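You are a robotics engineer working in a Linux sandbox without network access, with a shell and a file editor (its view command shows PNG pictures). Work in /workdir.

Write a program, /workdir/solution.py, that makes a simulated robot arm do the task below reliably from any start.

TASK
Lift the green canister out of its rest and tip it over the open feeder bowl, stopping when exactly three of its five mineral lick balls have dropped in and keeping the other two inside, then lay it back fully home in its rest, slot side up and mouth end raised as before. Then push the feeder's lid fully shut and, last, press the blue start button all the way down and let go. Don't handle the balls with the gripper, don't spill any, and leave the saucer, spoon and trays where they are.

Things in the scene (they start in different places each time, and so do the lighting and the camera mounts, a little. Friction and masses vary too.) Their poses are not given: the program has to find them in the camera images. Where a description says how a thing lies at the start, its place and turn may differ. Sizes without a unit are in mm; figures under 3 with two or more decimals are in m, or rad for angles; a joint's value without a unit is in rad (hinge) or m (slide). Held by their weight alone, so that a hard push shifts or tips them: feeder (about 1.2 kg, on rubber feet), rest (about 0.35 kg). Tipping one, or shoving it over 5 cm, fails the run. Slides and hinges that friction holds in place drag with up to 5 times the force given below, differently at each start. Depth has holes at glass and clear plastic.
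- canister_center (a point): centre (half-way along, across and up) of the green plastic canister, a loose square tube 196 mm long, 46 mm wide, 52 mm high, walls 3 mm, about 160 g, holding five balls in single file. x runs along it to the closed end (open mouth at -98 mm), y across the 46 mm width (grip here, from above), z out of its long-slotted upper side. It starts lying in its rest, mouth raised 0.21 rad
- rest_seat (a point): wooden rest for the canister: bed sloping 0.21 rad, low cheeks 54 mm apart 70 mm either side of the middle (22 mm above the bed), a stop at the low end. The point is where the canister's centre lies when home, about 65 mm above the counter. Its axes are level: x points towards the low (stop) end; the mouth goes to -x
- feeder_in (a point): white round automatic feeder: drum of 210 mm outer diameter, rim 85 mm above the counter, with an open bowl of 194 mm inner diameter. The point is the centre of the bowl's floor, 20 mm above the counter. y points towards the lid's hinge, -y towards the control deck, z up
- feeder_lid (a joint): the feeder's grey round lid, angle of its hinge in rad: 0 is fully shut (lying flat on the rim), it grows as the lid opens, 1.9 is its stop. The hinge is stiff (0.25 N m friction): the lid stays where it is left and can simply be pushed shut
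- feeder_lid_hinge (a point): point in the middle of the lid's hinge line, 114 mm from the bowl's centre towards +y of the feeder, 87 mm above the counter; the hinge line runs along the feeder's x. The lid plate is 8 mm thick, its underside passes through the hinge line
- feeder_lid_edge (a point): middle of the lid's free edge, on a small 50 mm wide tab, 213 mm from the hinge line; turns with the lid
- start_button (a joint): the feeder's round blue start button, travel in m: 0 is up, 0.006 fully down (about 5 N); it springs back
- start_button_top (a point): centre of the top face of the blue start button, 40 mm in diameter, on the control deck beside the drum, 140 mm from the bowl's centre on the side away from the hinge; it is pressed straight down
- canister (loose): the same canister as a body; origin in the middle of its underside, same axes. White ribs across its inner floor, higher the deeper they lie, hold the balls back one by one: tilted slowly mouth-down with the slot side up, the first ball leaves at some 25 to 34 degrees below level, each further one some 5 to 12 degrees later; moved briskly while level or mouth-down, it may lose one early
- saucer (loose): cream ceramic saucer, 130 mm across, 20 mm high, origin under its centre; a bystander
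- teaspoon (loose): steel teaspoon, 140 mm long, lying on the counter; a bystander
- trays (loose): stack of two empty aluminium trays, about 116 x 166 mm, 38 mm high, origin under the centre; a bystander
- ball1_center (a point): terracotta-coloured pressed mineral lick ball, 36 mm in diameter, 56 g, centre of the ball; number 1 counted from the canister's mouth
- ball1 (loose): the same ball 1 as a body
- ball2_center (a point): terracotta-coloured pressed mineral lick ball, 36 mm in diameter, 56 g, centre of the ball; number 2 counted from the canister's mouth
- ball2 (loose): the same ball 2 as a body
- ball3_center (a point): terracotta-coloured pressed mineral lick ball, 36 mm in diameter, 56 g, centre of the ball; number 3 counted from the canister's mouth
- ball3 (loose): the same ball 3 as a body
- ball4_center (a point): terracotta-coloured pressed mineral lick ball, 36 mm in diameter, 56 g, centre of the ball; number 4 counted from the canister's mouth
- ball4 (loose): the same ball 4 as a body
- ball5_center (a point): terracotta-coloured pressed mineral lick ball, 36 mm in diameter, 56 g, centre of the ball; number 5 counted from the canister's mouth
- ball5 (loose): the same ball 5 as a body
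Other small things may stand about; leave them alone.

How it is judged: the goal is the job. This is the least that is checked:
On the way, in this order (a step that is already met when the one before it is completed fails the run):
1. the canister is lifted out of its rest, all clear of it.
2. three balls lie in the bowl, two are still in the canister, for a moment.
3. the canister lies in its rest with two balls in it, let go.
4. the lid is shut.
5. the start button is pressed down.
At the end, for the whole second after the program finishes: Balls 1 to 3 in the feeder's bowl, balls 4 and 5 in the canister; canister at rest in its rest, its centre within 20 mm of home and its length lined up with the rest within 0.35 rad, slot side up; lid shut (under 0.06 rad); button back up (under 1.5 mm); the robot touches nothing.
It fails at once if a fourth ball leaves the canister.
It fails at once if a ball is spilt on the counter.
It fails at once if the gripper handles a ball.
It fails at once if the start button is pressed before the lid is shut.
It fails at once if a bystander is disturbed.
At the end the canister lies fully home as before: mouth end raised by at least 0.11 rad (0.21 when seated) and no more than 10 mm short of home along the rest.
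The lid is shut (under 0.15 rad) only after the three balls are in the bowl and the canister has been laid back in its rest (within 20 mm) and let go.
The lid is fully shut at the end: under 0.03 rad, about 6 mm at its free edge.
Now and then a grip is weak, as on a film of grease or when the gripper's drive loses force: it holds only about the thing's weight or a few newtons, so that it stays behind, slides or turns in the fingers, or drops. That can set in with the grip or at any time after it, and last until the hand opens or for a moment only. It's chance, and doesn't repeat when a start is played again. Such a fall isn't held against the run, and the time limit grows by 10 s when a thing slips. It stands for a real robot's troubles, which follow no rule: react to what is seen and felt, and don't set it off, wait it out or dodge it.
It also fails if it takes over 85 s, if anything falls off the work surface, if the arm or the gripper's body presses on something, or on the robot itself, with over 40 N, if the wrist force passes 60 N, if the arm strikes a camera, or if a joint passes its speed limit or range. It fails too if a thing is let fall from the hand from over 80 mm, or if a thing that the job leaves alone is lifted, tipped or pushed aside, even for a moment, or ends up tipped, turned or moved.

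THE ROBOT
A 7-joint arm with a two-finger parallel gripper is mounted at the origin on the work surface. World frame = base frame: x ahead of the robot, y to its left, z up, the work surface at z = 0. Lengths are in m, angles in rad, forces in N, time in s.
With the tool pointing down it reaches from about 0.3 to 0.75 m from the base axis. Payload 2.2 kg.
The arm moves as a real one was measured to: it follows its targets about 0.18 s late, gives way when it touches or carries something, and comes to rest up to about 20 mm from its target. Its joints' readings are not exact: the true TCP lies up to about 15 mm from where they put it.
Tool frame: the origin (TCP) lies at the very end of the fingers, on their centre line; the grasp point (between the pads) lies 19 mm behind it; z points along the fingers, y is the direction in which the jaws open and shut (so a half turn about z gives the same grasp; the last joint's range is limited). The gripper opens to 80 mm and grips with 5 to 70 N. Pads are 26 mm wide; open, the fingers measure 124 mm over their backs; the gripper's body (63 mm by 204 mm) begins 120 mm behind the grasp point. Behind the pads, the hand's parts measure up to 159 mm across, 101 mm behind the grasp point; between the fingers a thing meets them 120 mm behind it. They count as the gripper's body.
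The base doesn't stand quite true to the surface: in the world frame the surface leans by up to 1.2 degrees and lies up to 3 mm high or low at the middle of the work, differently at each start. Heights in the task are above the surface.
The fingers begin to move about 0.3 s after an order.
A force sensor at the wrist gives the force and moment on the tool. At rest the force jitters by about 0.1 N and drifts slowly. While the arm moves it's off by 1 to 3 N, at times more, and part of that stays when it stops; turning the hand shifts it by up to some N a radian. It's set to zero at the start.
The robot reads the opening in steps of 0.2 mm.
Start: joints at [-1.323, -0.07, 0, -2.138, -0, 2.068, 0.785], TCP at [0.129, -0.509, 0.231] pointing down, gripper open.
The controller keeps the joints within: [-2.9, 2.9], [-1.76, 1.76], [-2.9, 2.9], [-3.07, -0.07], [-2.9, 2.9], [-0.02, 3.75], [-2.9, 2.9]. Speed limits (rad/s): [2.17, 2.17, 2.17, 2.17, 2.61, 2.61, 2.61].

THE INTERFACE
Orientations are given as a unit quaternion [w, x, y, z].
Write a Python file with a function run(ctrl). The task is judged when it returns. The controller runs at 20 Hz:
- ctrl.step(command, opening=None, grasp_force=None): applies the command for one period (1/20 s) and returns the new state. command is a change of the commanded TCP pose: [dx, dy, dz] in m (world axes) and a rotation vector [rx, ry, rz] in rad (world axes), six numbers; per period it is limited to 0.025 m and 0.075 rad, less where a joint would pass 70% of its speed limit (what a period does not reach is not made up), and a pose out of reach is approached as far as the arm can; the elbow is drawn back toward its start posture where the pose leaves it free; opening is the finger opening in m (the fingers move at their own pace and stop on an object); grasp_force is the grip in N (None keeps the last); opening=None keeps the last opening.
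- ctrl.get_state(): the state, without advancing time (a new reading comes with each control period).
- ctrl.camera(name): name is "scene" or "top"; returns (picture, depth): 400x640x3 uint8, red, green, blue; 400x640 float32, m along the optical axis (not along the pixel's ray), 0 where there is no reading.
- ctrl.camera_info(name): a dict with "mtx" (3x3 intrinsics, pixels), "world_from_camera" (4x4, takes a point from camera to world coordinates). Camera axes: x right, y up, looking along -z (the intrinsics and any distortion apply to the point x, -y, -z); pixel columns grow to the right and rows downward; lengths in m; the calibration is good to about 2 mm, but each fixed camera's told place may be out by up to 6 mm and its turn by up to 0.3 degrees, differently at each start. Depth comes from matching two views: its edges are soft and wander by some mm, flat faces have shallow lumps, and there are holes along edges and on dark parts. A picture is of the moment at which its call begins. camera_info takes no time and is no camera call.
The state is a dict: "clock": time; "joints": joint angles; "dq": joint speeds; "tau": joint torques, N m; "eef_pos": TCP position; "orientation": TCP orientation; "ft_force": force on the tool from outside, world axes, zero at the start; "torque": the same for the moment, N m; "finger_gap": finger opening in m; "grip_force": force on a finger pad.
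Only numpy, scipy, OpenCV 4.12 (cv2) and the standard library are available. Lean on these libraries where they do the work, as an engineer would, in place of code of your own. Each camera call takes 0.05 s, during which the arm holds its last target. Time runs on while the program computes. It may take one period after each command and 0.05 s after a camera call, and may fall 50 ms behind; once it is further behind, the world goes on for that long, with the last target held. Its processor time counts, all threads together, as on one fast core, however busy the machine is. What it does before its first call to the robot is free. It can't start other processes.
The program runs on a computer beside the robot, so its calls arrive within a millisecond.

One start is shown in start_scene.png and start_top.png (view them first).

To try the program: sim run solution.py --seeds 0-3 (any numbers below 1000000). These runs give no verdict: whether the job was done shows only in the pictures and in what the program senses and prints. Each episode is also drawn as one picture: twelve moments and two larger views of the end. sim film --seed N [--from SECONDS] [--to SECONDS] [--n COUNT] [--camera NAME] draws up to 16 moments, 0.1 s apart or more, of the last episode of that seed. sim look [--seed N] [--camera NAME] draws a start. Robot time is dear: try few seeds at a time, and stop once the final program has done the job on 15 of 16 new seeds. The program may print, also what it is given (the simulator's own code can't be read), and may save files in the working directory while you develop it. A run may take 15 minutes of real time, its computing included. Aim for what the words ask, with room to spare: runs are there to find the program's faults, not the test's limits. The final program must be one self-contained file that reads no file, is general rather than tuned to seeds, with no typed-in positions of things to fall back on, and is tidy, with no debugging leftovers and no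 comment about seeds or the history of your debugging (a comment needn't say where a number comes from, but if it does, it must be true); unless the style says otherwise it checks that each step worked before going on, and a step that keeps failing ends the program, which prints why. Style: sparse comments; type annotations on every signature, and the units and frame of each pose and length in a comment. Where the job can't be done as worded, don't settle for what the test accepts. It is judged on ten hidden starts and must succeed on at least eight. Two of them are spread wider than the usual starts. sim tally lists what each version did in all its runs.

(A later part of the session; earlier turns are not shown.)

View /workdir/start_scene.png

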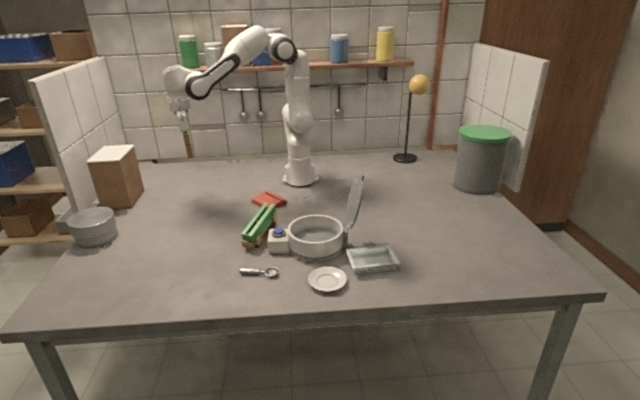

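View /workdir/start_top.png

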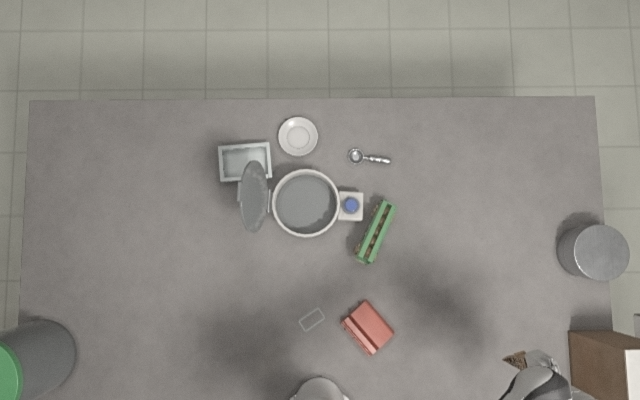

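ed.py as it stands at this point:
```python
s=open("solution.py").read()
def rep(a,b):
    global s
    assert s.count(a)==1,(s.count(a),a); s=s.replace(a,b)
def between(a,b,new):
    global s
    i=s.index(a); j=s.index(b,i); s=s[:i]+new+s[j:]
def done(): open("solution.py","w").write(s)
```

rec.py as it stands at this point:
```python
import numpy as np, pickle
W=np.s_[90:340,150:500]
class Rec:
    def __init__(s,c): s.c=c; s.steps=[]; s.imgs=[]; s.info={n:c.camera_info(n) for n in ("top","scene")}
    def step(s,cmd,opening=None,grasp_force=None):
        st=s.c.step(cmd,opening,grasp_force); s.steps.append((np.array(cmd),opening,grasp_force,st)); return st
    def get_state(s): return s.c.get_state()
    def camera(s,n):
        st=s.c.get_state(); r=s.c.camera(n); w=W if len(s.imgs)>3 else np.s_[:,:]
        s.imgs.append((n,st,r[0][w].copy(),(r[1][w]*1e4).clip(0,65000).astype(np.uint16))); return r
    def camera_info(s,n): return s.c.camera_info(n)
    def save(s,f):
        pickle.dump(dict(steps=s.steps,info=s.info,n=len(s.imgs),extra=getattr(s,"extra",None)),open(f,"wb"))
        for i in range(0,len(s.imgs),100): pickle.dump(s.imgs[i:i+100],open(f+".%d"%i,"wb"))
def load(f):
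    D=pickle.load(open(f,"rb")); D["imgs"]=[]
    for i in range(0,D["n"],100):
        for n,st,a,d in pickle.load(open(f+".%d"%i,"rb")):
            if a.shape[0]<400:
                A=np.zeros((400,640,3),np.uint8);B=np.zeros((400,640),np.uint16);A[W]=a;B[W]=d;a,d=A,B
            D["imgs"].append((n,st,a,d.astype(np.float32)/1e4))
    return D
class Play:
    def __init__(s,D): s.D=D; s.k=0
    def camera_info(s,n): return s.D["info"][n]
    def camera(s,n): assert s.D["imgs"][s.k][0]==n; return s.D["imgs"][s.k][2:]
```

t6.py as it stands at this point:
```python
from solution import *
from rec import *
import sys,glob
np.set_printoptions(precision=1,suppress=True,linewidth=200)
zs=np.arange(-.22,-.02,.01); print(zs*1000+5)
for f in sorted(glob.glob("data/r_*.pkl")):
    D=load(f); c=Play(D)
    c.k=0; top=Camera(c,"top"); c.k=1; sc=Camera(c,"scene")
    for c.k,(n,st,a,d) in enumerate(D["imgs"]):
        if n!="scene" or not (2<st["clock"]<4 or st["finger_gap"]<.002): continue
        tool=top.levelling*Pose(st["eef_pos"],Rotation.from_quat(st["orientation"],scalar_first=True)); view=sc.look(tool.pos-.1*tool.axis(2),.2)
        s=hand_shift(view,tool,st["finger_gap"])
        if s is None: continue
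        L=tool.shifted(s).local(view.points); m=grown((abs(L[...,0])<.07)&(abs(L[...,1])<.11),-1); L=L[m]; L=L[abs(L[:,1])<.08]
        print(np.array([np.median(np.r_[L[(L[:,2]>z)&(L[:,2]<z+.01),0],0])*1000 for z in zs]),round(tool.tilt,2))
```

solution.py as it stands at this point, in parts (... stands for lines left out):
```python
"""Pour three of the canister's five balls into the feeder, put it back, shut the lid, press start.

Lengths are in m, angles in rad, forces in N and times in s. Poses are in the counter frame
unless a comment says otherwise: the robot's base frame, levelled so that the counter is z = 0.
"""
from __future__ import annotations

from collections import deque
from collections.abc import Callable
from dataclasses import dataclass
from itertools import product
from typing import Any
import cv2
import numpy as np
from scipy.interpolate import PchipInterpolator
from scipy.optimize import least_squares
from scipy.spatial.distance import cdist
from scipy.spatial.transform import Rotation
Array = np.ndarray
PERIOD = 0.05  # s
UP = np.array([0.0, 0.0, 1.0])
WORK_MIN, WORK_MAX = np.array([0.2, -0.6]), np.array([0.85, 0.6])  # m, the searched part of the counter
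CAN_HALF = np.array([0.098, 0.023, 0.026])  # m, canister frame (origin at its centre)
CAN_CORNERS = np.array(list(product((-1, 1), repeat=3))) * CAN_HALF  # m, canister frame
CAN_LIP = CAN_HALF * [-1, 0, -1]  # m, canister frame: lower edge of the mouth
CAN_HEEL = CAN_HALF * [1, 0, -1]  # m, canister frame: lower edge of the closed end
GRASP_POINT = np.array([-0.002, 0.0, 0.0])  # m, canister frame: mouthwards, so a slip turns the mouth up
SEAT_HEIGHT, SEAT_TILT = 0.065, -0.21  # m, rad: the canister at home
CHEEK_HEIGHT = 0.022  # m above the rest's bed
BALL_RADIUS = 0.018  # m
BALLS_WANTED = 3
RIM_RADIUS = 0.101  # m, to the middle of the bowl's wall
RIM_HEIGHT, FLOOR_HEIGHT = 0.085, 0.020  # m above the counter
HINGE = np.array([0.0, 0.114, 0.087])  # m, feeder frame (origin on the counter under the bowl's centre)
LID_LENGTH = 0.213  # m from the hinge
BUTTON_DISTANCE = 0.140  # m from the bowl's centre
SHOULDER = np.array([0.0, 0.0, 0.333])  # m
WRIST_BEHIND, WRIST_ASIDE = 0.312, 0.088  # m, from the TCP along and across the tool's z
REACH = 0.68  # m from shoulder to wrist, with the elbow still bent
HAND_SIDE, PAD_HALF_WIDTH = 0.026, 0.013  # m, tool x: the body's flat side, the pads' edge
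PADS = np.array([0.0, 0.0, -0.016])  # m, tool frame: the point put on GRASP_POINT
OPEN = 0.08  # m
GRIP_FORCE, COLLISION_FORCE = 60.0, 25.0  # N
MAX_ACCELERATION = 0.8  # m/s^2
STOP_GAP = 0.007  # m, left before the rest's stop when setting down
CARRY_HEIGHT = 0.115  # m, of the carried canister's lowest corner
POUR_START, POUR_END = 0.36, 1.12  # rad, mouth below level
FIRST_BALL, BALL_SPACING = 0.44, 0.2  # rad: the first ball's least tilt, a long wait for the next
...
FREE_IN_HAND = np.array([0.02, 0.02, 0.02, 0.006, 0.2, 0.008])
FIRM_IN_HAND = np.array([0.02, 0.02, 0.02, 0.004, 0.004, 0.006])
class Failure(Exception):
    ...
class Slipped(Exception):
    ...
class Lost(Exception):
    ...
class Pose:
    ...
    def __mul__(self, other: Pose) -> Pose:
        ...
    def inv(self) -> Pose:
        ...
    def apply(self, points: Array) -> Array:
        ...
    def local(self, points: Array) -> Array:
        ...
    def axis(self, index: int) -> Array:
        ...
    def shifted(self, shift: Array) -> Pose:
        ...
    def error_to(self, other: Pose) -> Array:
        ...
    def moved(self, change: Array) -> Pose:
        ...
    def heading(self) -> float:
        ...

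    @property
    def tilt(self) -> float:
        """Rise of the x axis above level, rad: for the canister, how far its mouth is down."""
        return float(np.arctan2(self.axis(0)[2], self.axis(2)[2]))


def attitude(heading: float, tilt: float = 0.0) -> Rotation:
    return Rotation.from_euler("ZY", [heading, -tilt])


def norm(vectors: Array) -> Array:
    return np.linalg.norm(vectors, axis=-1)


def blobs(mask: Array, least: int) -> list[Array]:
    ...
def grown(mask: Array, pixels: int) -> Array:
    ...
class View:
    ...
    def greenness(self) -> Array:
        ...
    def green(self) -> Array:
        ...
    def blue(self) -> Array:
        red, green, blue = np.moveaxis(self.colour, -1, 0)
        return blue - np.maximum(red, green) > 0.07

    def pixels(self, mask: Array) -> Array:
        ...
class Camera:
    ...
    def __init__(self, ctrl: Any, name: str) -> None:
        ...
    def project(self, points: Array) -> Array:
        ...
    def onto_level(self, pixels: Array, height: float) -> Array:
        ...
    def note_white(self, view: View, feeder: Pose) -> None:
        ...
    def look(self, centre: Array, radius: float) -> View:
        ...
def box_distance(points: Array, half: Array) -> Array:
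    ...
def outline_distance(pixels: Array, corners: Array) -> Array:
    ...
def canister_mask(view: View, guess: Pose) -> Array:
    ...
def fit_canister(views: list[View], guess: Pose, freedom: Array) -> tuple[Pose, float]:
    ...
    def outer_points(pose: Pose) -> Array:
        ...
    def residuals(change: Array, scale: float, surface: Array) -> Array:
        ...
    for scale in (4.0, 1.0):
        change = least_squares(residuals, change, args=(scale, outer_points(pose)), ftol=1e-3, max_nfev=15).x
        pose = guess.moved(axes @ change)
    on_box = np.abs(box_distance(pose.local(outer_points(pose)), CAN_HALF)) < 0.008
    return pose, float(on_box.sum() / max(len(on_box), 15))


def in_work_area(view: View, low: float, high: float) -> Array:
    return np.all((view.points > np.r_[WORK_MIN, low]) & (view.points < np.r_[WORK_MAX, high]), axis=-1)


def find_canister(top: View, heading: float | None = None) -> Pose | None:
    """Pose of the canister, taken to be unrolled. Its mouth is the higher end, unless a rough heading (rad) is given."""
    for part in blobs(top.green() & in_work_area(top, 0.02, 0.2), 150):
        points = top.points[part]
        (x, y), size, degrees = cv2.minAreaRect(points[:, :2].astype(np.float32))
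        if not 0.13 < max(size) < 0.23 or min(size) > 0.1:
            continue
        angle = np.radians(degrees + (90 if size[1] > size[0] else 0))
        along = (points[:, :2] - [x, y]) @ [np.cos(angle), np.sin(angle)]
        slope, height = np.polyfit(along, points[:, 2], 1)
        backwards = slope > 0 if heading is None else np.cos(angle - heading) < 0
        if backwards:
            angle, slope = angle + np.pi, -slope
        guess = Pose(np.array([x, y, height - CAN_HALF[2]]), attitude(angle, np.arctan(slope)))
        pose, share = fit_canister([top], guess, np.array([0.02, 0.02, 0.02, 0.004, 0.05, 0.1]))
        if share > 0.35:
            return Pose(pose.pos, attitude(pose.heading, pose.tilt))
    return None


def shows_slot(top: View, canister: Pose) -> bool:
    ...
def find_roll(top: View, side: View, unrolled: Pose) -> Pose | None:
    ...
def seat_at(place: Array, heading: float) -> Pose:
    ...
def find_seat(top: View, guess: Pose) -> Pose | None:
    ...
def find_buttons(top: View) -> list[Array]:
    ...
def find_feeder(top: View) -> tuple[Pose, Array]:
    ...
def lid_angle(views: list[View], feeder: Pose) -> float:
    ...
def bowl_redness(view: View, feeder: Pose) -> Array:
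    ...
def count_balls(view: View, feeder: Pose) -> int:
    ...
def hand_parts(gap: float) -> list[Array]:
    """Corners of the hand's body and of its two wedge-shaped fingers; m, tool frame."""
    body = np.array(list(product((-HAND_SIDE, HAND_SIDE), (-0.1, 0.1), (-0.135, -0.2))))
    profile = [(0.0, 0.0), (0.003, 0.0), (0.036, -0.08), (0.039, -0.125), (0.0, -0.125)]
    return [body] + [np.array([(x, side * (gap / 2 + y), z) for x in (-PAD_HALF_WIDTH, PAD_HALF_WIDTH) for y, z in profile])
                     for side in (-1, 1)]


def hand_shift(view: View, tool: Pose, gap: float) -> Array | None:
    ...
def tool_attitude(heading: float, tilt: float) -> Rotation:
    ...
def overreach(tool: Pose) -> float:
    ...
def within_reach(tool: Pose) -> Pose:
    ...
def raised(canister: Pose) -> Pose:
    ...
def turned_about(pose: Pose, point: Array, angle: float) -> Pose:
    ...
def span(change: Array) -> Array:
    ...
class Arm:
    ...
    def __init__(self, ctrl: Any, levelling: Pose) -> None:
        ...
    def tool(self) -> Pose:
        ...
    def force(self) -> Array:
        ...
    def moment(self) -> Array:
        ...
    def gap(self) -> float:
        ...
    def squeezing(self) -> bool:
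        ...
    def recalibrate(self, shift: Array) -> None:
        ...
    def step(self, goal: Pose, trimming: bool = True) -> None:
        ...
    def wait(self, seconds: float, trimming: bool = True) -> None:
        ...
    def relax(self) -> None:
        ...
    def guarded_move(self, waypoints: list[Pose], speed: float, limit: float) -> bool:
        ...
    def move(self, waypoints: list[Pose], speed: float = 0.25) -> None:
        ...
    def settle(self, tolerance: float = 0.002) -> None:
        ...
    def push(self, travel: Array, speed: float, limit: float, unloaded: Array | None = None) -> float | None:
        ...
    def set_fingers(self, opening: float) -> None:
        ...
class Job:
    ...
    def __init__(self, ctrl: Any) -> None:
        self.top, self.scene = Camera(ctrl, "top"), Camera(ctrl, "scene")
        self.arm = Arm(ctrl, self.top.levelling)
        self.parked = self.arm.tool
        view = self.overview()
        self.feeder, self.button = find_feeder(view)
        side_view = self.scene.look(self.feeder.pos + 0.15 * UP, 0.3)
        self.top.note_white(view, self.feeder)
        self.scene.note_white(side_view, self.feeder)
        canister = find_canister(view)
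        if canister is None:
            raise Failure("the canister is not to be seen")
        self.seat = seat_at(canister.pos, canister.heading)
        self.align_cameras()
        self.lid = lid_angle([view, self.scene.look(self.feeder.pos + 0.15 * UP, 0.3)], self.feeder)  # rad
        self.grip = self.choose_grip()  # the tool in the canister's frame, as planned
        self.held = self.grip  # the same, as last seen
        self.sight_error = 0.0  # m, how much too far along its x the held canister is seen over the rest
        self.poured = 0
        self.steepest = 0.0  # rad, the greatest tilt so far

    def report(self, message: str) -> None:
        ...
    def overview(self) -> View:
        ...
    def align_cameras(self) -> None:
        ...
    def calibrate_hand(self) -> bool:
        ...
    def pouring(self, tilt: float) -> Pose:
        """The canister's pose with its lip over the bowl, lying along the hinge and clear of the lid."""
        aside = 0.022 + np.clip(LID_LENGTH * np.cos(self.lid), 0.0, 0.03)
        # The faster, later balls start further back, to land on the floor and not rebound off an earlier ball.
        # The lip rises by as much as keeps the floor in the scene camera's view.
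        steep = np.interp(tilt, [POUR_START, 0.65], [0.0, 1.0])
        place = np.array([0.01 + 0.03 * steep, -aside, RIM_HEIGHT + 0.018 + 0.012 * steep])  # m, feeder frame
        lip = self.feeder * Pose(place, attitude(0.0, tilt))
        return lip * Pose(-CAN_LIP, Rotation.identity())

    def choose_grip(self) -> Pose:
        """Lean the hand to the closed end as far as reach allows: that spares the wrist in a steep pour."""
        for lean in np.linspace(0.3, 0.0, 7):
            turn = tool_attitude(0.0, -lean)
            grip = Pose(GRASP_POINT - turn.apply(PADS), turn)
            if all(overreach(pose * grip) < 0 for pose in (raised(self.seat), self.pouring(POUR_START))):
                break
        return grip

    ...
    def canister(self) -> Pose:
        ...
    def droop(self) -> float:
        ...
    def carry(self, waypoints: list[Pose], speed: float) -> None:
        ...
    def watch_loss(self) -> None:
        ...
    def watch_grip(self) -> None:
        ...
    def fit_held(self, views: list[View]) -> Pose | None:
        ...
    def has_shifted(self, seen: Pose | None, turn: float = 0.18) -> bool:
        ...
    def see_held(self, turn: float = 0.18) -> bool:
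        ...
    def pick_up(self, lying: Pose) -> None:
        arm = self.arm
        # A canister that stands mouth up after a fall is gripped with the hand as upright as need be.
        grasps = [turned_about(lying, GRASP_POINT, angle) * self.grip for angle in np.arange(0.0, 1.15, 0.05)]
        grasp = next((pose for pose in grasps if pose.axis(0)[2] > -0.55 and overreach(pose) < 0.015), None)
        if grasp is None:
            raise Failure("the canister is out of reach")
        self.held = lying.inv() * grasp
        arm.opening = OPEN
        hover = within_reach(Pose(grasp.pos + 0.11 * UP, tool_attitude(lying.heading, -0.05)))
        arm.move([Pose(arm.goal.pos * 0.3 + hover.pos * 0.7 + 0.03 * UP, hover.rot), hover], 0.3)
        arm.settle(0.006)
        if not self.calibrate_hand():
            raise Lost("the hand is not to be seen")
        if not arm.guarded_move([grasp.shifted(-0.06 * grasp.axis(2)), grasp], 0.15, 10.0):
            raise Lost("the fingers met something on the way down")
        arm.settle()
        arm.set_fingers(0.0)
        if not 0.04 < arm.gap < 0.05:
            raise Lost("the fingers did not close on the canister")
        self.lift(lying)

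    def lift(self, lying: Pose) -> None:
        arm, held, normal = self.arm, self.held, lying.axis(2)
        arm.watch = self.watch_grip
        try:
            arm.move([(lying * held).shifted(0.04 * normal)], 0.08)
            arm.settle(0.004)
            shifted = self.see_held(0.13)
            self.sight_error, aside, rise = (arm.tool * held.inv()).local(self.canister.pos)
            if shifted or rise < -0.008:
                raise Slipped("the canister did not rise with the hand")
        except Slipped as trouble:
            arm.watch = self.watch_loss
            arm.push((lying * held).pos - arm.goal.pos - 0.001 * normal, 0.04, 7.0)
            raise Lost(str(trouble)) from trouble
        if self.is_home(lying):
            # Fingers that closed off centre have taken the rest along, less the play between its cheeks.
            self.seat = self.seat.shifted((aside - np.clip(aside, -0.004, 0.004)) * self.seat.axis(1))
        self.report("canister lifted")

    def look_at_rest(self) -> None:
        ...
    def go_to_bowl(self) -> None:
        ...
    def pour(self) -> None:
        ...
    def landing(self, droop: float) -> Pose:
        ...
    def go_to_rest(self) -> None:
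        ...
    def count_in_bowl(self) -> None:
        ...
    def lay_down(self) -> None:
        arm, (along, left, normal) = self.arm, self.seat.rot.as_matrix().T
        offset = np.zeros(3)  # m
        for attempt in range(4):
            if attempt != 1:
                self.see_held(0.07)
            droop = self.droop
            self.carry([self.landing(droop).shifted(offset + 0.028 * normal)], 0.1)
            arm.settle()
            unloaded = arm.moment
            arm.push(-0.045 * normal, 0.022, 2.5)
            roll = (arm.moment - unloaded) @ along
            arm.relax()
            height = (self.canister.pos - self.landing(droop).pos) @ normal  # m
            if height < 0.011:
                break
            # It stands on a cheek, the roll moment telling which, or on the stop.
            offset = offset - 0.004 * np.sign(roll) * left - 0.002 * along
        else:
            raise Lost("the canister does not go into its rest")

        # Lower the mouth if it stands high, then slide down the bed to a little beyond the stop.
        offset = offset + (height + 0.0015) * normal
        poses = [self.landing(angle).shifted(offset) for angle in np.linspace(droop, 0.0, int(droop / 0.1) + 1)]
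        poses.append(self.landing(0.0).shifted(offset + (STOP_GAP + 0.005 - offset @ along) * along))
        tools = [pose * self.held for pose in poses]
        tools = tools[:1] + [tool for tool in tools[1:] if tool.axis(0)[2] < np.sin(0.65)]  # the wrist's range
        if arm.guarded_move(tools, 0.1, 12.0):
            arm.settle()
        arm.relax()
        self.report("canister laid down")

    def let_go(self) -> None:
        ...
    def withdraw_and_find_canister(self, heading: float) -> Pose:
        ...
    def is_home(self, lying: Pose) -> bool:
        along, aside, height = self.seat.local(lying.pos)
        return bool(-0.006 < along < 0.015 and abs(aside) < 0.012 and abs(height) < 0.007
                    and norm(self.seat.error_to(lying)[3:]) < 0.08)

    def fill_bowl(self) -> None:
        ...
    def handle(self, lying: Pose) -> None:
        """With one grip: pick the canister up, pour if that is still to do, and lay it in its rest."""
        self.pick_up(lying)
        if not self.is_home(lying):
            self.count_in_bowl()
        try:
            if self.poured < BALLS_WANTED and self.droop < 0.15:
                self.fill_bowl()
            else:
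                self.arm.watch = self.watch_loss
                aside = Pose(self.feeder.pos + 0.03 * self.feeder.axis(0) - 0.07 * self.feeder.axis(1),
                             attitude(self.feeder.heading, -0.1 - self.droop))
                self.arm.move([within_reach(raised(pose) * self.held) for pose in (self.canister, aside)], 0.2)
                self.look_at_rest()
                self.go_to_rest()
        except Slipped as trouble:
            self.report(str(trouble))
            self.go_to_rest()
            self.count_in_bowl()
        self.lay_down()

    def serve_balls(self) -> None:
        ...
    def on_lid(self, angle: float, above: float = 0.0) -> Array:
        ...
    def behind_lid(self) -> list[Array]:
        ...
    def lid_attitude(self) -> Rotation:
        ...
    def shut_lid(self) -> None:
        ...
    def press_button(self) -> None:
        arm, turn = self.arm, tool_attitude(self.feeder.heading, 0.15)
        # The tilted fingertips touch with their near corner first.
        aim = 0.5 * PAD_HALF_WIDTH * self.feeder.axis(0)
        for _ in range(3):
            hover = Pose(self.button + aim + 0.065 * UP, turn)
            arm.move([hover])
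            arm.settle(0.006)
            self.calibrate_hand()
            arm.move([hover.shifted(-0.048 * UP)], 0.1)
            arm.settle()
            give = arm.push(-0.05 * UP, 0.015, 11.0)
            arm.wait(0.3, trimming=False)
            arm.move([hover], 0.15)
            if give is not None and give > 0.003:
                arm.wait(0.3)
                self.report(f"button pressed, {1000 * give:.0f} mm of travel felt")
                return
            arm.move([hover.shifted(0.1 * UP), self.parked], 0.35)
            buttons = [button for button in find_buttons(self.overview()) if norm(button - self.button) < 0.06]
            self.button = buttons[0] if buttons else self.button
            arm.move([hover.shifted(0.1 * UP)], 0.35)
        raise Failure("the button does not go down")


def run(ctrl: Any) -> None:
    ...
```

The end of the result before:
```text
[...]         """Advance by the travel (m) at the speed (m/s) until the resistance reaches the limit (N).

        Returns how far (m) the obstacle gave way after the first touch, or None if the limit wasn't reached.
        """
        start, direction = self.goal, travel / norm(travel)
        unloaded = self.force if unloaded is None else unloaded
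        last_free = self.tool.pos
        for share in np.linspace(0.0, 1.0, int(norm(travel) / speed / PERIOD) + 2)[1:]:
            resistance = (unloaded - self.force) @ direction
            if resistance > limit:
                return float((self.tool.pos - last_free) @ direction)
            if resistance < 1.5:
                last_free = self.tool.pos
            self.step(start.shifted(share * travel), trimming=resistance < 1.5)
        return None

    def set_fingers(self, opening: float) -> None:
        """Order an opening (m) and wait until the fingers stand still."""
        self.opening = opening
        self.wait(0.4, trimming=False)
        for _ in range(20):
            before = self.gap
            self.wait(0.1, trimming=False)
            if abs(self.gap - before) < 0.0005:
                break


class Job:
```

```bash
cd /workdir; python3 - <<'E'
from ed import *
rep("np.maximum(red, green) > 0.07","np.maximum(red, green) > 0.05")
rep('''"""Pose of the canister, taken to be unrolled. Its mouth is the higher end, unless a rough heading (rad) is given."""''','''"""The canister's pose without roll. Its mouth is the higher end, unless a rough heading (rad) is given."""''')
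rep('''    return [body] + [np.array([(x, side * (gap / 2 + y), z) for x in (-PAD_HALF_WIDTH, PAD_HALF_WIDTH) for y, z in profile])
                     for side in (-1, 1)]''','''    finger = np.array([(x, gap / 2 + y, z) for x in (-PAD_HALF_WIDTH, PAD_HALF_WIDTH) for y, z in profile])
    return [body, finger, finger * [1, -1, 1]]''')
rep("for lean in np.linspace(0.3, 0.0, 7):","for lean in np.linspace(0.3, -0.15, 10):  # rad")
rep("""            self.seat = self.seat.shifted((aside - np.clip(aside, -0.004, 0.004)) * self.seat.axis(1))
""","""            ahead, left, _ = self.seat.local(lying.pos) + [0.0, aside, 0.0]  # m
            shift = np.array([max(ahead, 0.0), left - np.clip(left, -0.004, 0.004), 0.0])
            self.seat = seat_at(self.seat.apply(shift), self.seat.heading)
""")
rep("        if not self.is_home(lying):\n            self.count_in_bowl()","        if fallen:\n            self.count_in_bowl()")
rep("        self.pick_up(lying)\n        if fallen","        fallen = not self.is_home(lying)\n        self.pick_up(lying)\n        if fallen")
rep("-0.006 < along < 0.015","-0.006 < along < 0.02"); rep("[3:]) < 0.08)","[3:]) < 0.1)")
rep("STOP_GAP + 0.005 -","STOP_GAP + 0.004 -")
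rep("along, aside, height = self.seat.local(lying.pos)","along, aside, height = self.seat.local(lying.pos)  # m, canister frame at home")
rep("def attitude(heading: float, tilt: float = 0.0) -> Rotation:\n",'def attitude(heading: float, tilt: float = 0.0) -> Rotation:\n    """Turned about the vertical by heading, with the x axis raised by tilt (both rad)."""\n')
rep("def in_work_area(view: View, low: float, high: float) -> Array:\n",'def in_work_area(view: View, low: float, high: float) -> Array:\n    """Pixels that show the work area between two heights (m above the counter)."""\n')
rep("Poses are in the counter frame\nunless a comment says otherwise: the robot's base frame, levelled so that the counter is z = 0.","Poses, points and lengths are in the\ncounter frame unless a comment says otherwise: the robot's base frame, levelled so that the counter is z = 0.")
rep("        self.align_cameras()\n","        self.align_cameras()\n")
rep("self.seat = seat_at(canister.pos, canister.heading)\n","self.seat = seat_at(canister.pos, canister.heading)  # the canister's pose at home\n")
rep("aside = 0.022 + np.clip(LID_LENGTH * np.cos(self.lid), 0.0, 0.03)","aside = 0.022 + np.clip(LID_LENGTH * np.cos(self.lid), 0.0, 0.03)  # m")
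rep("aim = 0.5 * PAD_HALF_WIDTH * self.feeder.axis(0)","aim = 0.5 * PAD_HALF_WIDTH * self.feeder.axis(0)  # m")
rep("""            self.calibrate_hand()
            arm.move([hover.shifted(-0.048""","""            if not self.calibrate_hand():
                self.report("the hand is not to be seen, so its last calibration stands")
            arm.move([hover.shifted(-0.048""")
done()
E
awk 'length>120{print FILENAME":"FNR}' solution.py
cat > t11.py <<'E'
from solution import *
from rec import *
import glob
for f in sorted(glob.glob("data/r_*.pkl")):
    D=load(f); c=Play(D); top=Camera(c,"top"); v=top.look(np.array([.525,0,0]),.6); fe,b=find_feeder(v); e=v.colour[...,2]-v.colour[...,:2].max(-1)
    print(len(find_buttons(v)),round(np.median(e[norm(v.points-b)<.012]),2),round(b[2]*1000),round(norm((b-fe.pos)[:2])*1000),end=" | ")
E
python3 t11.py; echo; sim run solution.py --seeds 100-107 | grep -v printed
```

```text
1 0.16 81 140 | 1 0.15 80 141 | 1 0.17 82 139 | 1 0.17 81 140 | 1 0.13 79 141 | 1 0.16 80 140 | 1 0.17 80 140 | 1 0.16 81 139 | 1 0.16 80 140 | 1 0.15 82 139 | 1 0.14 80 140 | 1 0.15 81 140 | 1 0.15 80 139 | 1 0.15 81 139 | 1 0.14 81 139 | 1 0.15 80 138 | 1 0.15 80 139 | 1 0.14 82 140 | 1 0.13 82 140 | 1 0.13 82 140 | 
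seed 100: ran (50.45 s)
  peaks (forces smoothed over 0.04 s; joint_speed as a share of its limit): {'wrist_N': 16.16, 'joint_speed': 0.57}
      7.5 s  canister lifted
     16.1 s  ball 1 dropped at 32 degrees
     19.1 s  ball 2 dropped at 40 degrees
     22.9 s  ball 3 dropped at 47 degrees
     27.4 s  3 balls in the bowl
     31.1 s  canister laid down
     34.2 s  canister home
     42.8 s  lid shut
     49.1 s  button pressed, 7 mm of travel felt
seed 101: ran (50.1 s)
  peaks (forces smoothed over 0.04 s; joint_speed as a share of its limit): {'wrist_N': 15.04, 'joint_speed': 0.55}
      8.1 s  canister lifted
     16.1 s  ball 1 dropped at 32 degrees
     19.4 s  ball 2 dropped at 40 degrees
     23.4 s  ball 3 dropped at 47 degrees
     27.6 s  3 balls in the bowl
     31.6 s  canister laid down
     34.6 s  canister home
     42.6 s  lid shut
     48.8 s  button pressed, 6 mm of travel felt
seed 102: ran (52.18 s, 0.12 s of it while the program computed)
  peaks (forces smoothed over 0.04 s; joint_speed as a share of its limit): {'wrist_N': 15.03, 'joint_speed': 0.52}
      8.2 s  canister lifted
     16.7 s  ball 1 dropped at 33 degrees
     19.7 s  ball 2 dropped at 41 degrees
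     23.8 s  ball 3 dropped at 49 degrees
     27.9 s  3 balls in the bowl
     33.1 s  canister laid down
     36.2 s  canister home
     44.7 s  lid shut
     50.9 s  button pressed, 9 mm of travel felt
seed 103: ran (65.45 s)
  peaks (forces smoothed over 0.04 s; joint_speed as a share of its limit): {'wrist_N': 15.47, 'joint_speed': 0.41}
      7.2 s  the grip lost its force
     18.1 s  canister lifted
     27.2 s  ball 1 dropped at 31 degrees
     30.8 s  ball 2 dropped at 39 degrees
     34.9 s  ball 3 dropped at 47 degrees
     40.4 s  3 balls in the bowl
     45.8 s  canister laid down
     49.5 s  canister home
     58.0 s  lid shut
     64.2 s  button pressed, 7 mm of travel felt
seed 104: ran (51.2 s)
  peaks (forces smoothed over 0.04 s; joint_speed as a share of its limit): {'wrist_N': 16.46, 'joint_speed': 0.58}
      7.7 s  canister lifted
     16.1 s  ball 1 dropped at 32 degrees
     19.4 s  ball 2 dropped at 40 degrees
     23.4 s  ball 3 dropped at 47 degrees
     27.7 s  3 balls in the bowl
     31.6 s  canister laid down
     34.8 s  canister home
     43.0 s  lid shut
     49.9 s  button pressed, 6 mm of travel felt
seed 105: ran (61.15 s)
  peaks (forces smoothed over 0.04 s; joint_speed as a share of its limit): {'wrist_N': 16.63, 'joint_speed': 0.49}
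      7.2 s  the grip lost its force
     17.9 s  canister lifted
     26.3 s  ball 1 dropped at 31 degrees
     29.6 s  ball 2 dropped at 40 degrees
     33.9 s  ball 3 dropped at 48 degrees
     38.5 s  3 balls in the bowl
     41.8 s  canister laid down
     45.0 s  canister home
     53.5 s  lid shut
     59.9 s  button pressed, 8 mm of travel felt
seed 106: ran (52.6 s)
  peaks (forces smoothed over 0.04 s; joint_speed as a share of its limit): {'wrist_N': 15.76, 'joint_speed': 0.58}
      7.5 s  canister lifted
     15.8 s  ball 1 dropped at 32 degrees
     19.1 s  ball 2 dropped at 40 degrees
     23.2 s  ball 3 dropped at 47 degrees
     27.4 s  3 balls in the bowl
     32.5 s  canister laid down
     35.5 s  canister home
     44.0 s  lid shut
     51.3 s  button pressed, 8 mm of travel felt
seed 107: ran (49.35 s)
  peaks (forces smoothed over 0.04 s; joint_speed as a share of its limit): {'wrist_N': 15.63, 'joint_speed': 0.51}
      7.5 s  canister lifted
     15.2 s  ball 1 dropped at 31 degrees
     18.6 s  ball 2 dropped at 40 degrees
     22.3 s  ball 3 dropped at 47 degrees
     26.4 s  3 balls in the bowl
     29.9 s  canister laid down
     32.9 s  canister home
     40.9 s  lid shut
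     48.0 s  button pressed, 7 mm of travel felt
seed 100 drawn, picture: /workdir/pics/film_53_100.png
seed 101 drawn, picture: /workdir/pics/film_53_101.png
seed 102 drawn, picture: /workdir/pics/film_53_102.png
seed 103 drawn, picture: /workdir/pics/film_53_103.png
seed 104 drawn, picture: /workdir/pics/film_53_104.png
seed 105 drawn, picture: /workdir/pics/film_53_105.png
seed 106 drawn, picture: /workdir/pics/film_53_106.png
seed 107 drawn, picture: /workdir/pics/film_53_107.png
8 run
```

```bash
cd /workdir && sim run solution.py --seeds 108-115 | grep -v printed
```

```text
seed 108: ran (52.4 s)
  peaks (forces smoothed over 0.04 s; joint_speed as a share of its limit): {'wrist_N': 15.89, 'joint_speed': 0.62}
      7.2 s  canister lifted
     15.3 s  ball 1 dropped at 32 degrees
     19.1 s  ball 2 dropped at 40 degrees
     23.4 s  ball 3 dropped at 49 degrees
     28.0 s  3 balls in the bowl
     33.0 s  canister laid down
     36.2 s  canister home
     44.7 s  lid shut
     51.1 s  button pressed, 8 mm of travel felt
seed 109: ran (55.1 s)
  peaks (forces smoothed over 0.04 s; joint_speed as a share of its limit): {'wrist_N': 16.47, 'joint_speed': 0.59}
      7.6 s  canister lifted
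     17.5 s  ball 1 dropped at 33 degrees
     21.3 s  ball 2 dropped at 42 degrees
     25.4 s  ball 3 dropped at 50 degrees
     30.6 s  3 balls in the bowl
     35.1 s  canister laid down
     38.7 s  canister home
     47.4 s  lid shut
     53.8 s  button pressed, 8 mm of travel felt
seed 110: ran (49.85 s)
  peaks (forces smoothed over 0.04 s; joint_speed as a share of its limit): {'wrist_N': 15.01, 'joint_speed': 0.64}
      7.0 s  canister lifted
     15.2 s  ball 1 dropped at 31 degrees
     18.4 s  ball 2 dropped at 39 degrees
     22.1 s  ball 3 dropped at 46 degrees
     26.1 s  3 balls in the bowl
     30.1 s  canister laid down
     33.1 s  canister home
     41.1 s  lid shut
     48.5 s  button pressed, 8 mm of travel felt
seed 111: ran (56.25 s)
  peaks (forces smoothed over 0.04 s; joint_speed as a share of its limit): {'wrist_N': 6.04, 'joint_speed': 0.59}
      7.3 s  canister lifted
     14.5 s  ball 1 dropped at 31 degrees
     18.3 s  ball 2 dropped at 40 degrees
     22.5 s  ball 3 dropped at 49 degrees
     26.1 s  1 balls in the bowl
     32.4 s  ball 2 dropped at 46 degrees
     41.2 s  1 balls in the bowl
     48.5 s  ball 2 dropped at 54 degrees
     50.9 s  ball 3 dropped at 60 degrees
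     54.8 s  2 balls in the bowl
    Stopped: the balls could not be counted.
seed 112: ran (48.65 s)
  peaks (forces smoothed over 0.04 s; joint_speed as a share of its limit): {'wrist_N': 16.39, 'joint_speed': 0.47}
      7.5 s  canister lifted
     15.3 s  ball 1 dropped at 31 degrees
     18.6 s  ball 2 dropped at 39 degrees
     22.4 s  ball 3 dropped at 47 degrees
     26.4 s  3 balls in the bowl
     30.6 s  canister laid down
     33.6 s  canister home
     41.5 s  lid shut
     47.4 s  button pressed, 8 mm of travel felt
seed 113: ran (48.5 s)
  peaks (forces smoothed over 0.04 s; joint_speed as a share of its limit): {'wrist_N': 16.27, 'joint_speed': 0.52}
      7.5 s  canister lifted
     15.2 s  ball 1 dropped at 31 degrees
     18.2 s  ball 2 dropped at 40 degrees
     22.1 s  ball 3 dropped at 47 degrees
     25.9 s  3 balls in the bowl
     29.4 s  canister laid down
     32.4 s  canister home
     40.5 s  lid shut
     47.2 s  button pressed, 6 mm of travel felt
seed 114: ran (50.3 s)
  peaks (forces smoothed over 0.04 s; joint_speed as a share of its limit): {'wrist_N': 15.96, 'joint_speed': 0.57}
      7.8 s  canister lifted
     15.4 s  ball 1 dropped at 31 degrees
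     18.9 s  ball 2 dropped at 40 degrees
     22.3 s  ball 3 dropped at 47 degrees
     26.1 s  3 balls in the bowl
     31.4 s  canister laid down
     34.4 s  canister home
     42.4 s  lid shut
     49.0 s  button pressed, 7 mm of travel felt
seed 115: ran (48.9 s)
  peaks (forces smoothed over 0.04 s; joint_speed as a share of its limit): {'wrist_N': 15.16, 'joint_speed': 0.61}
      7.5 s  canister lifted
     15.7 s  ball 1 dropped at 31 degrees
     18.5 s  ball 2 dropped at 39 degrees
     22.6 s  ball 3 dropped at 46 degrees
     26.6 s  3 balls in the bowl
     30.4 s  canister laid down
     33.5 s  canister home
     41.3 s  lid shut
     47.6 s  button pressed, 7 mm of travel felt
seed 108 drawn, picture: /workdir/pics/film_61_108.png
seed 109 drawn, picture: /workdir/pics/film_61_109.png
seed 110 drawn, picture: /workdir/pics/film_61_110.png
seed 111 drawn, picture: /workdir/pics/film_61_111.png
seed 112 drawn, picture: /workdir/pics/film_61_112.png
seed 113 drawn, picture: /workdir/pics/film_61_113.png
seed 114 drawn, picture: /workdir/pics/film_61_114.png
seed 115 drawn, picture: /workdir/pics/film_61_115.png
8 run
```

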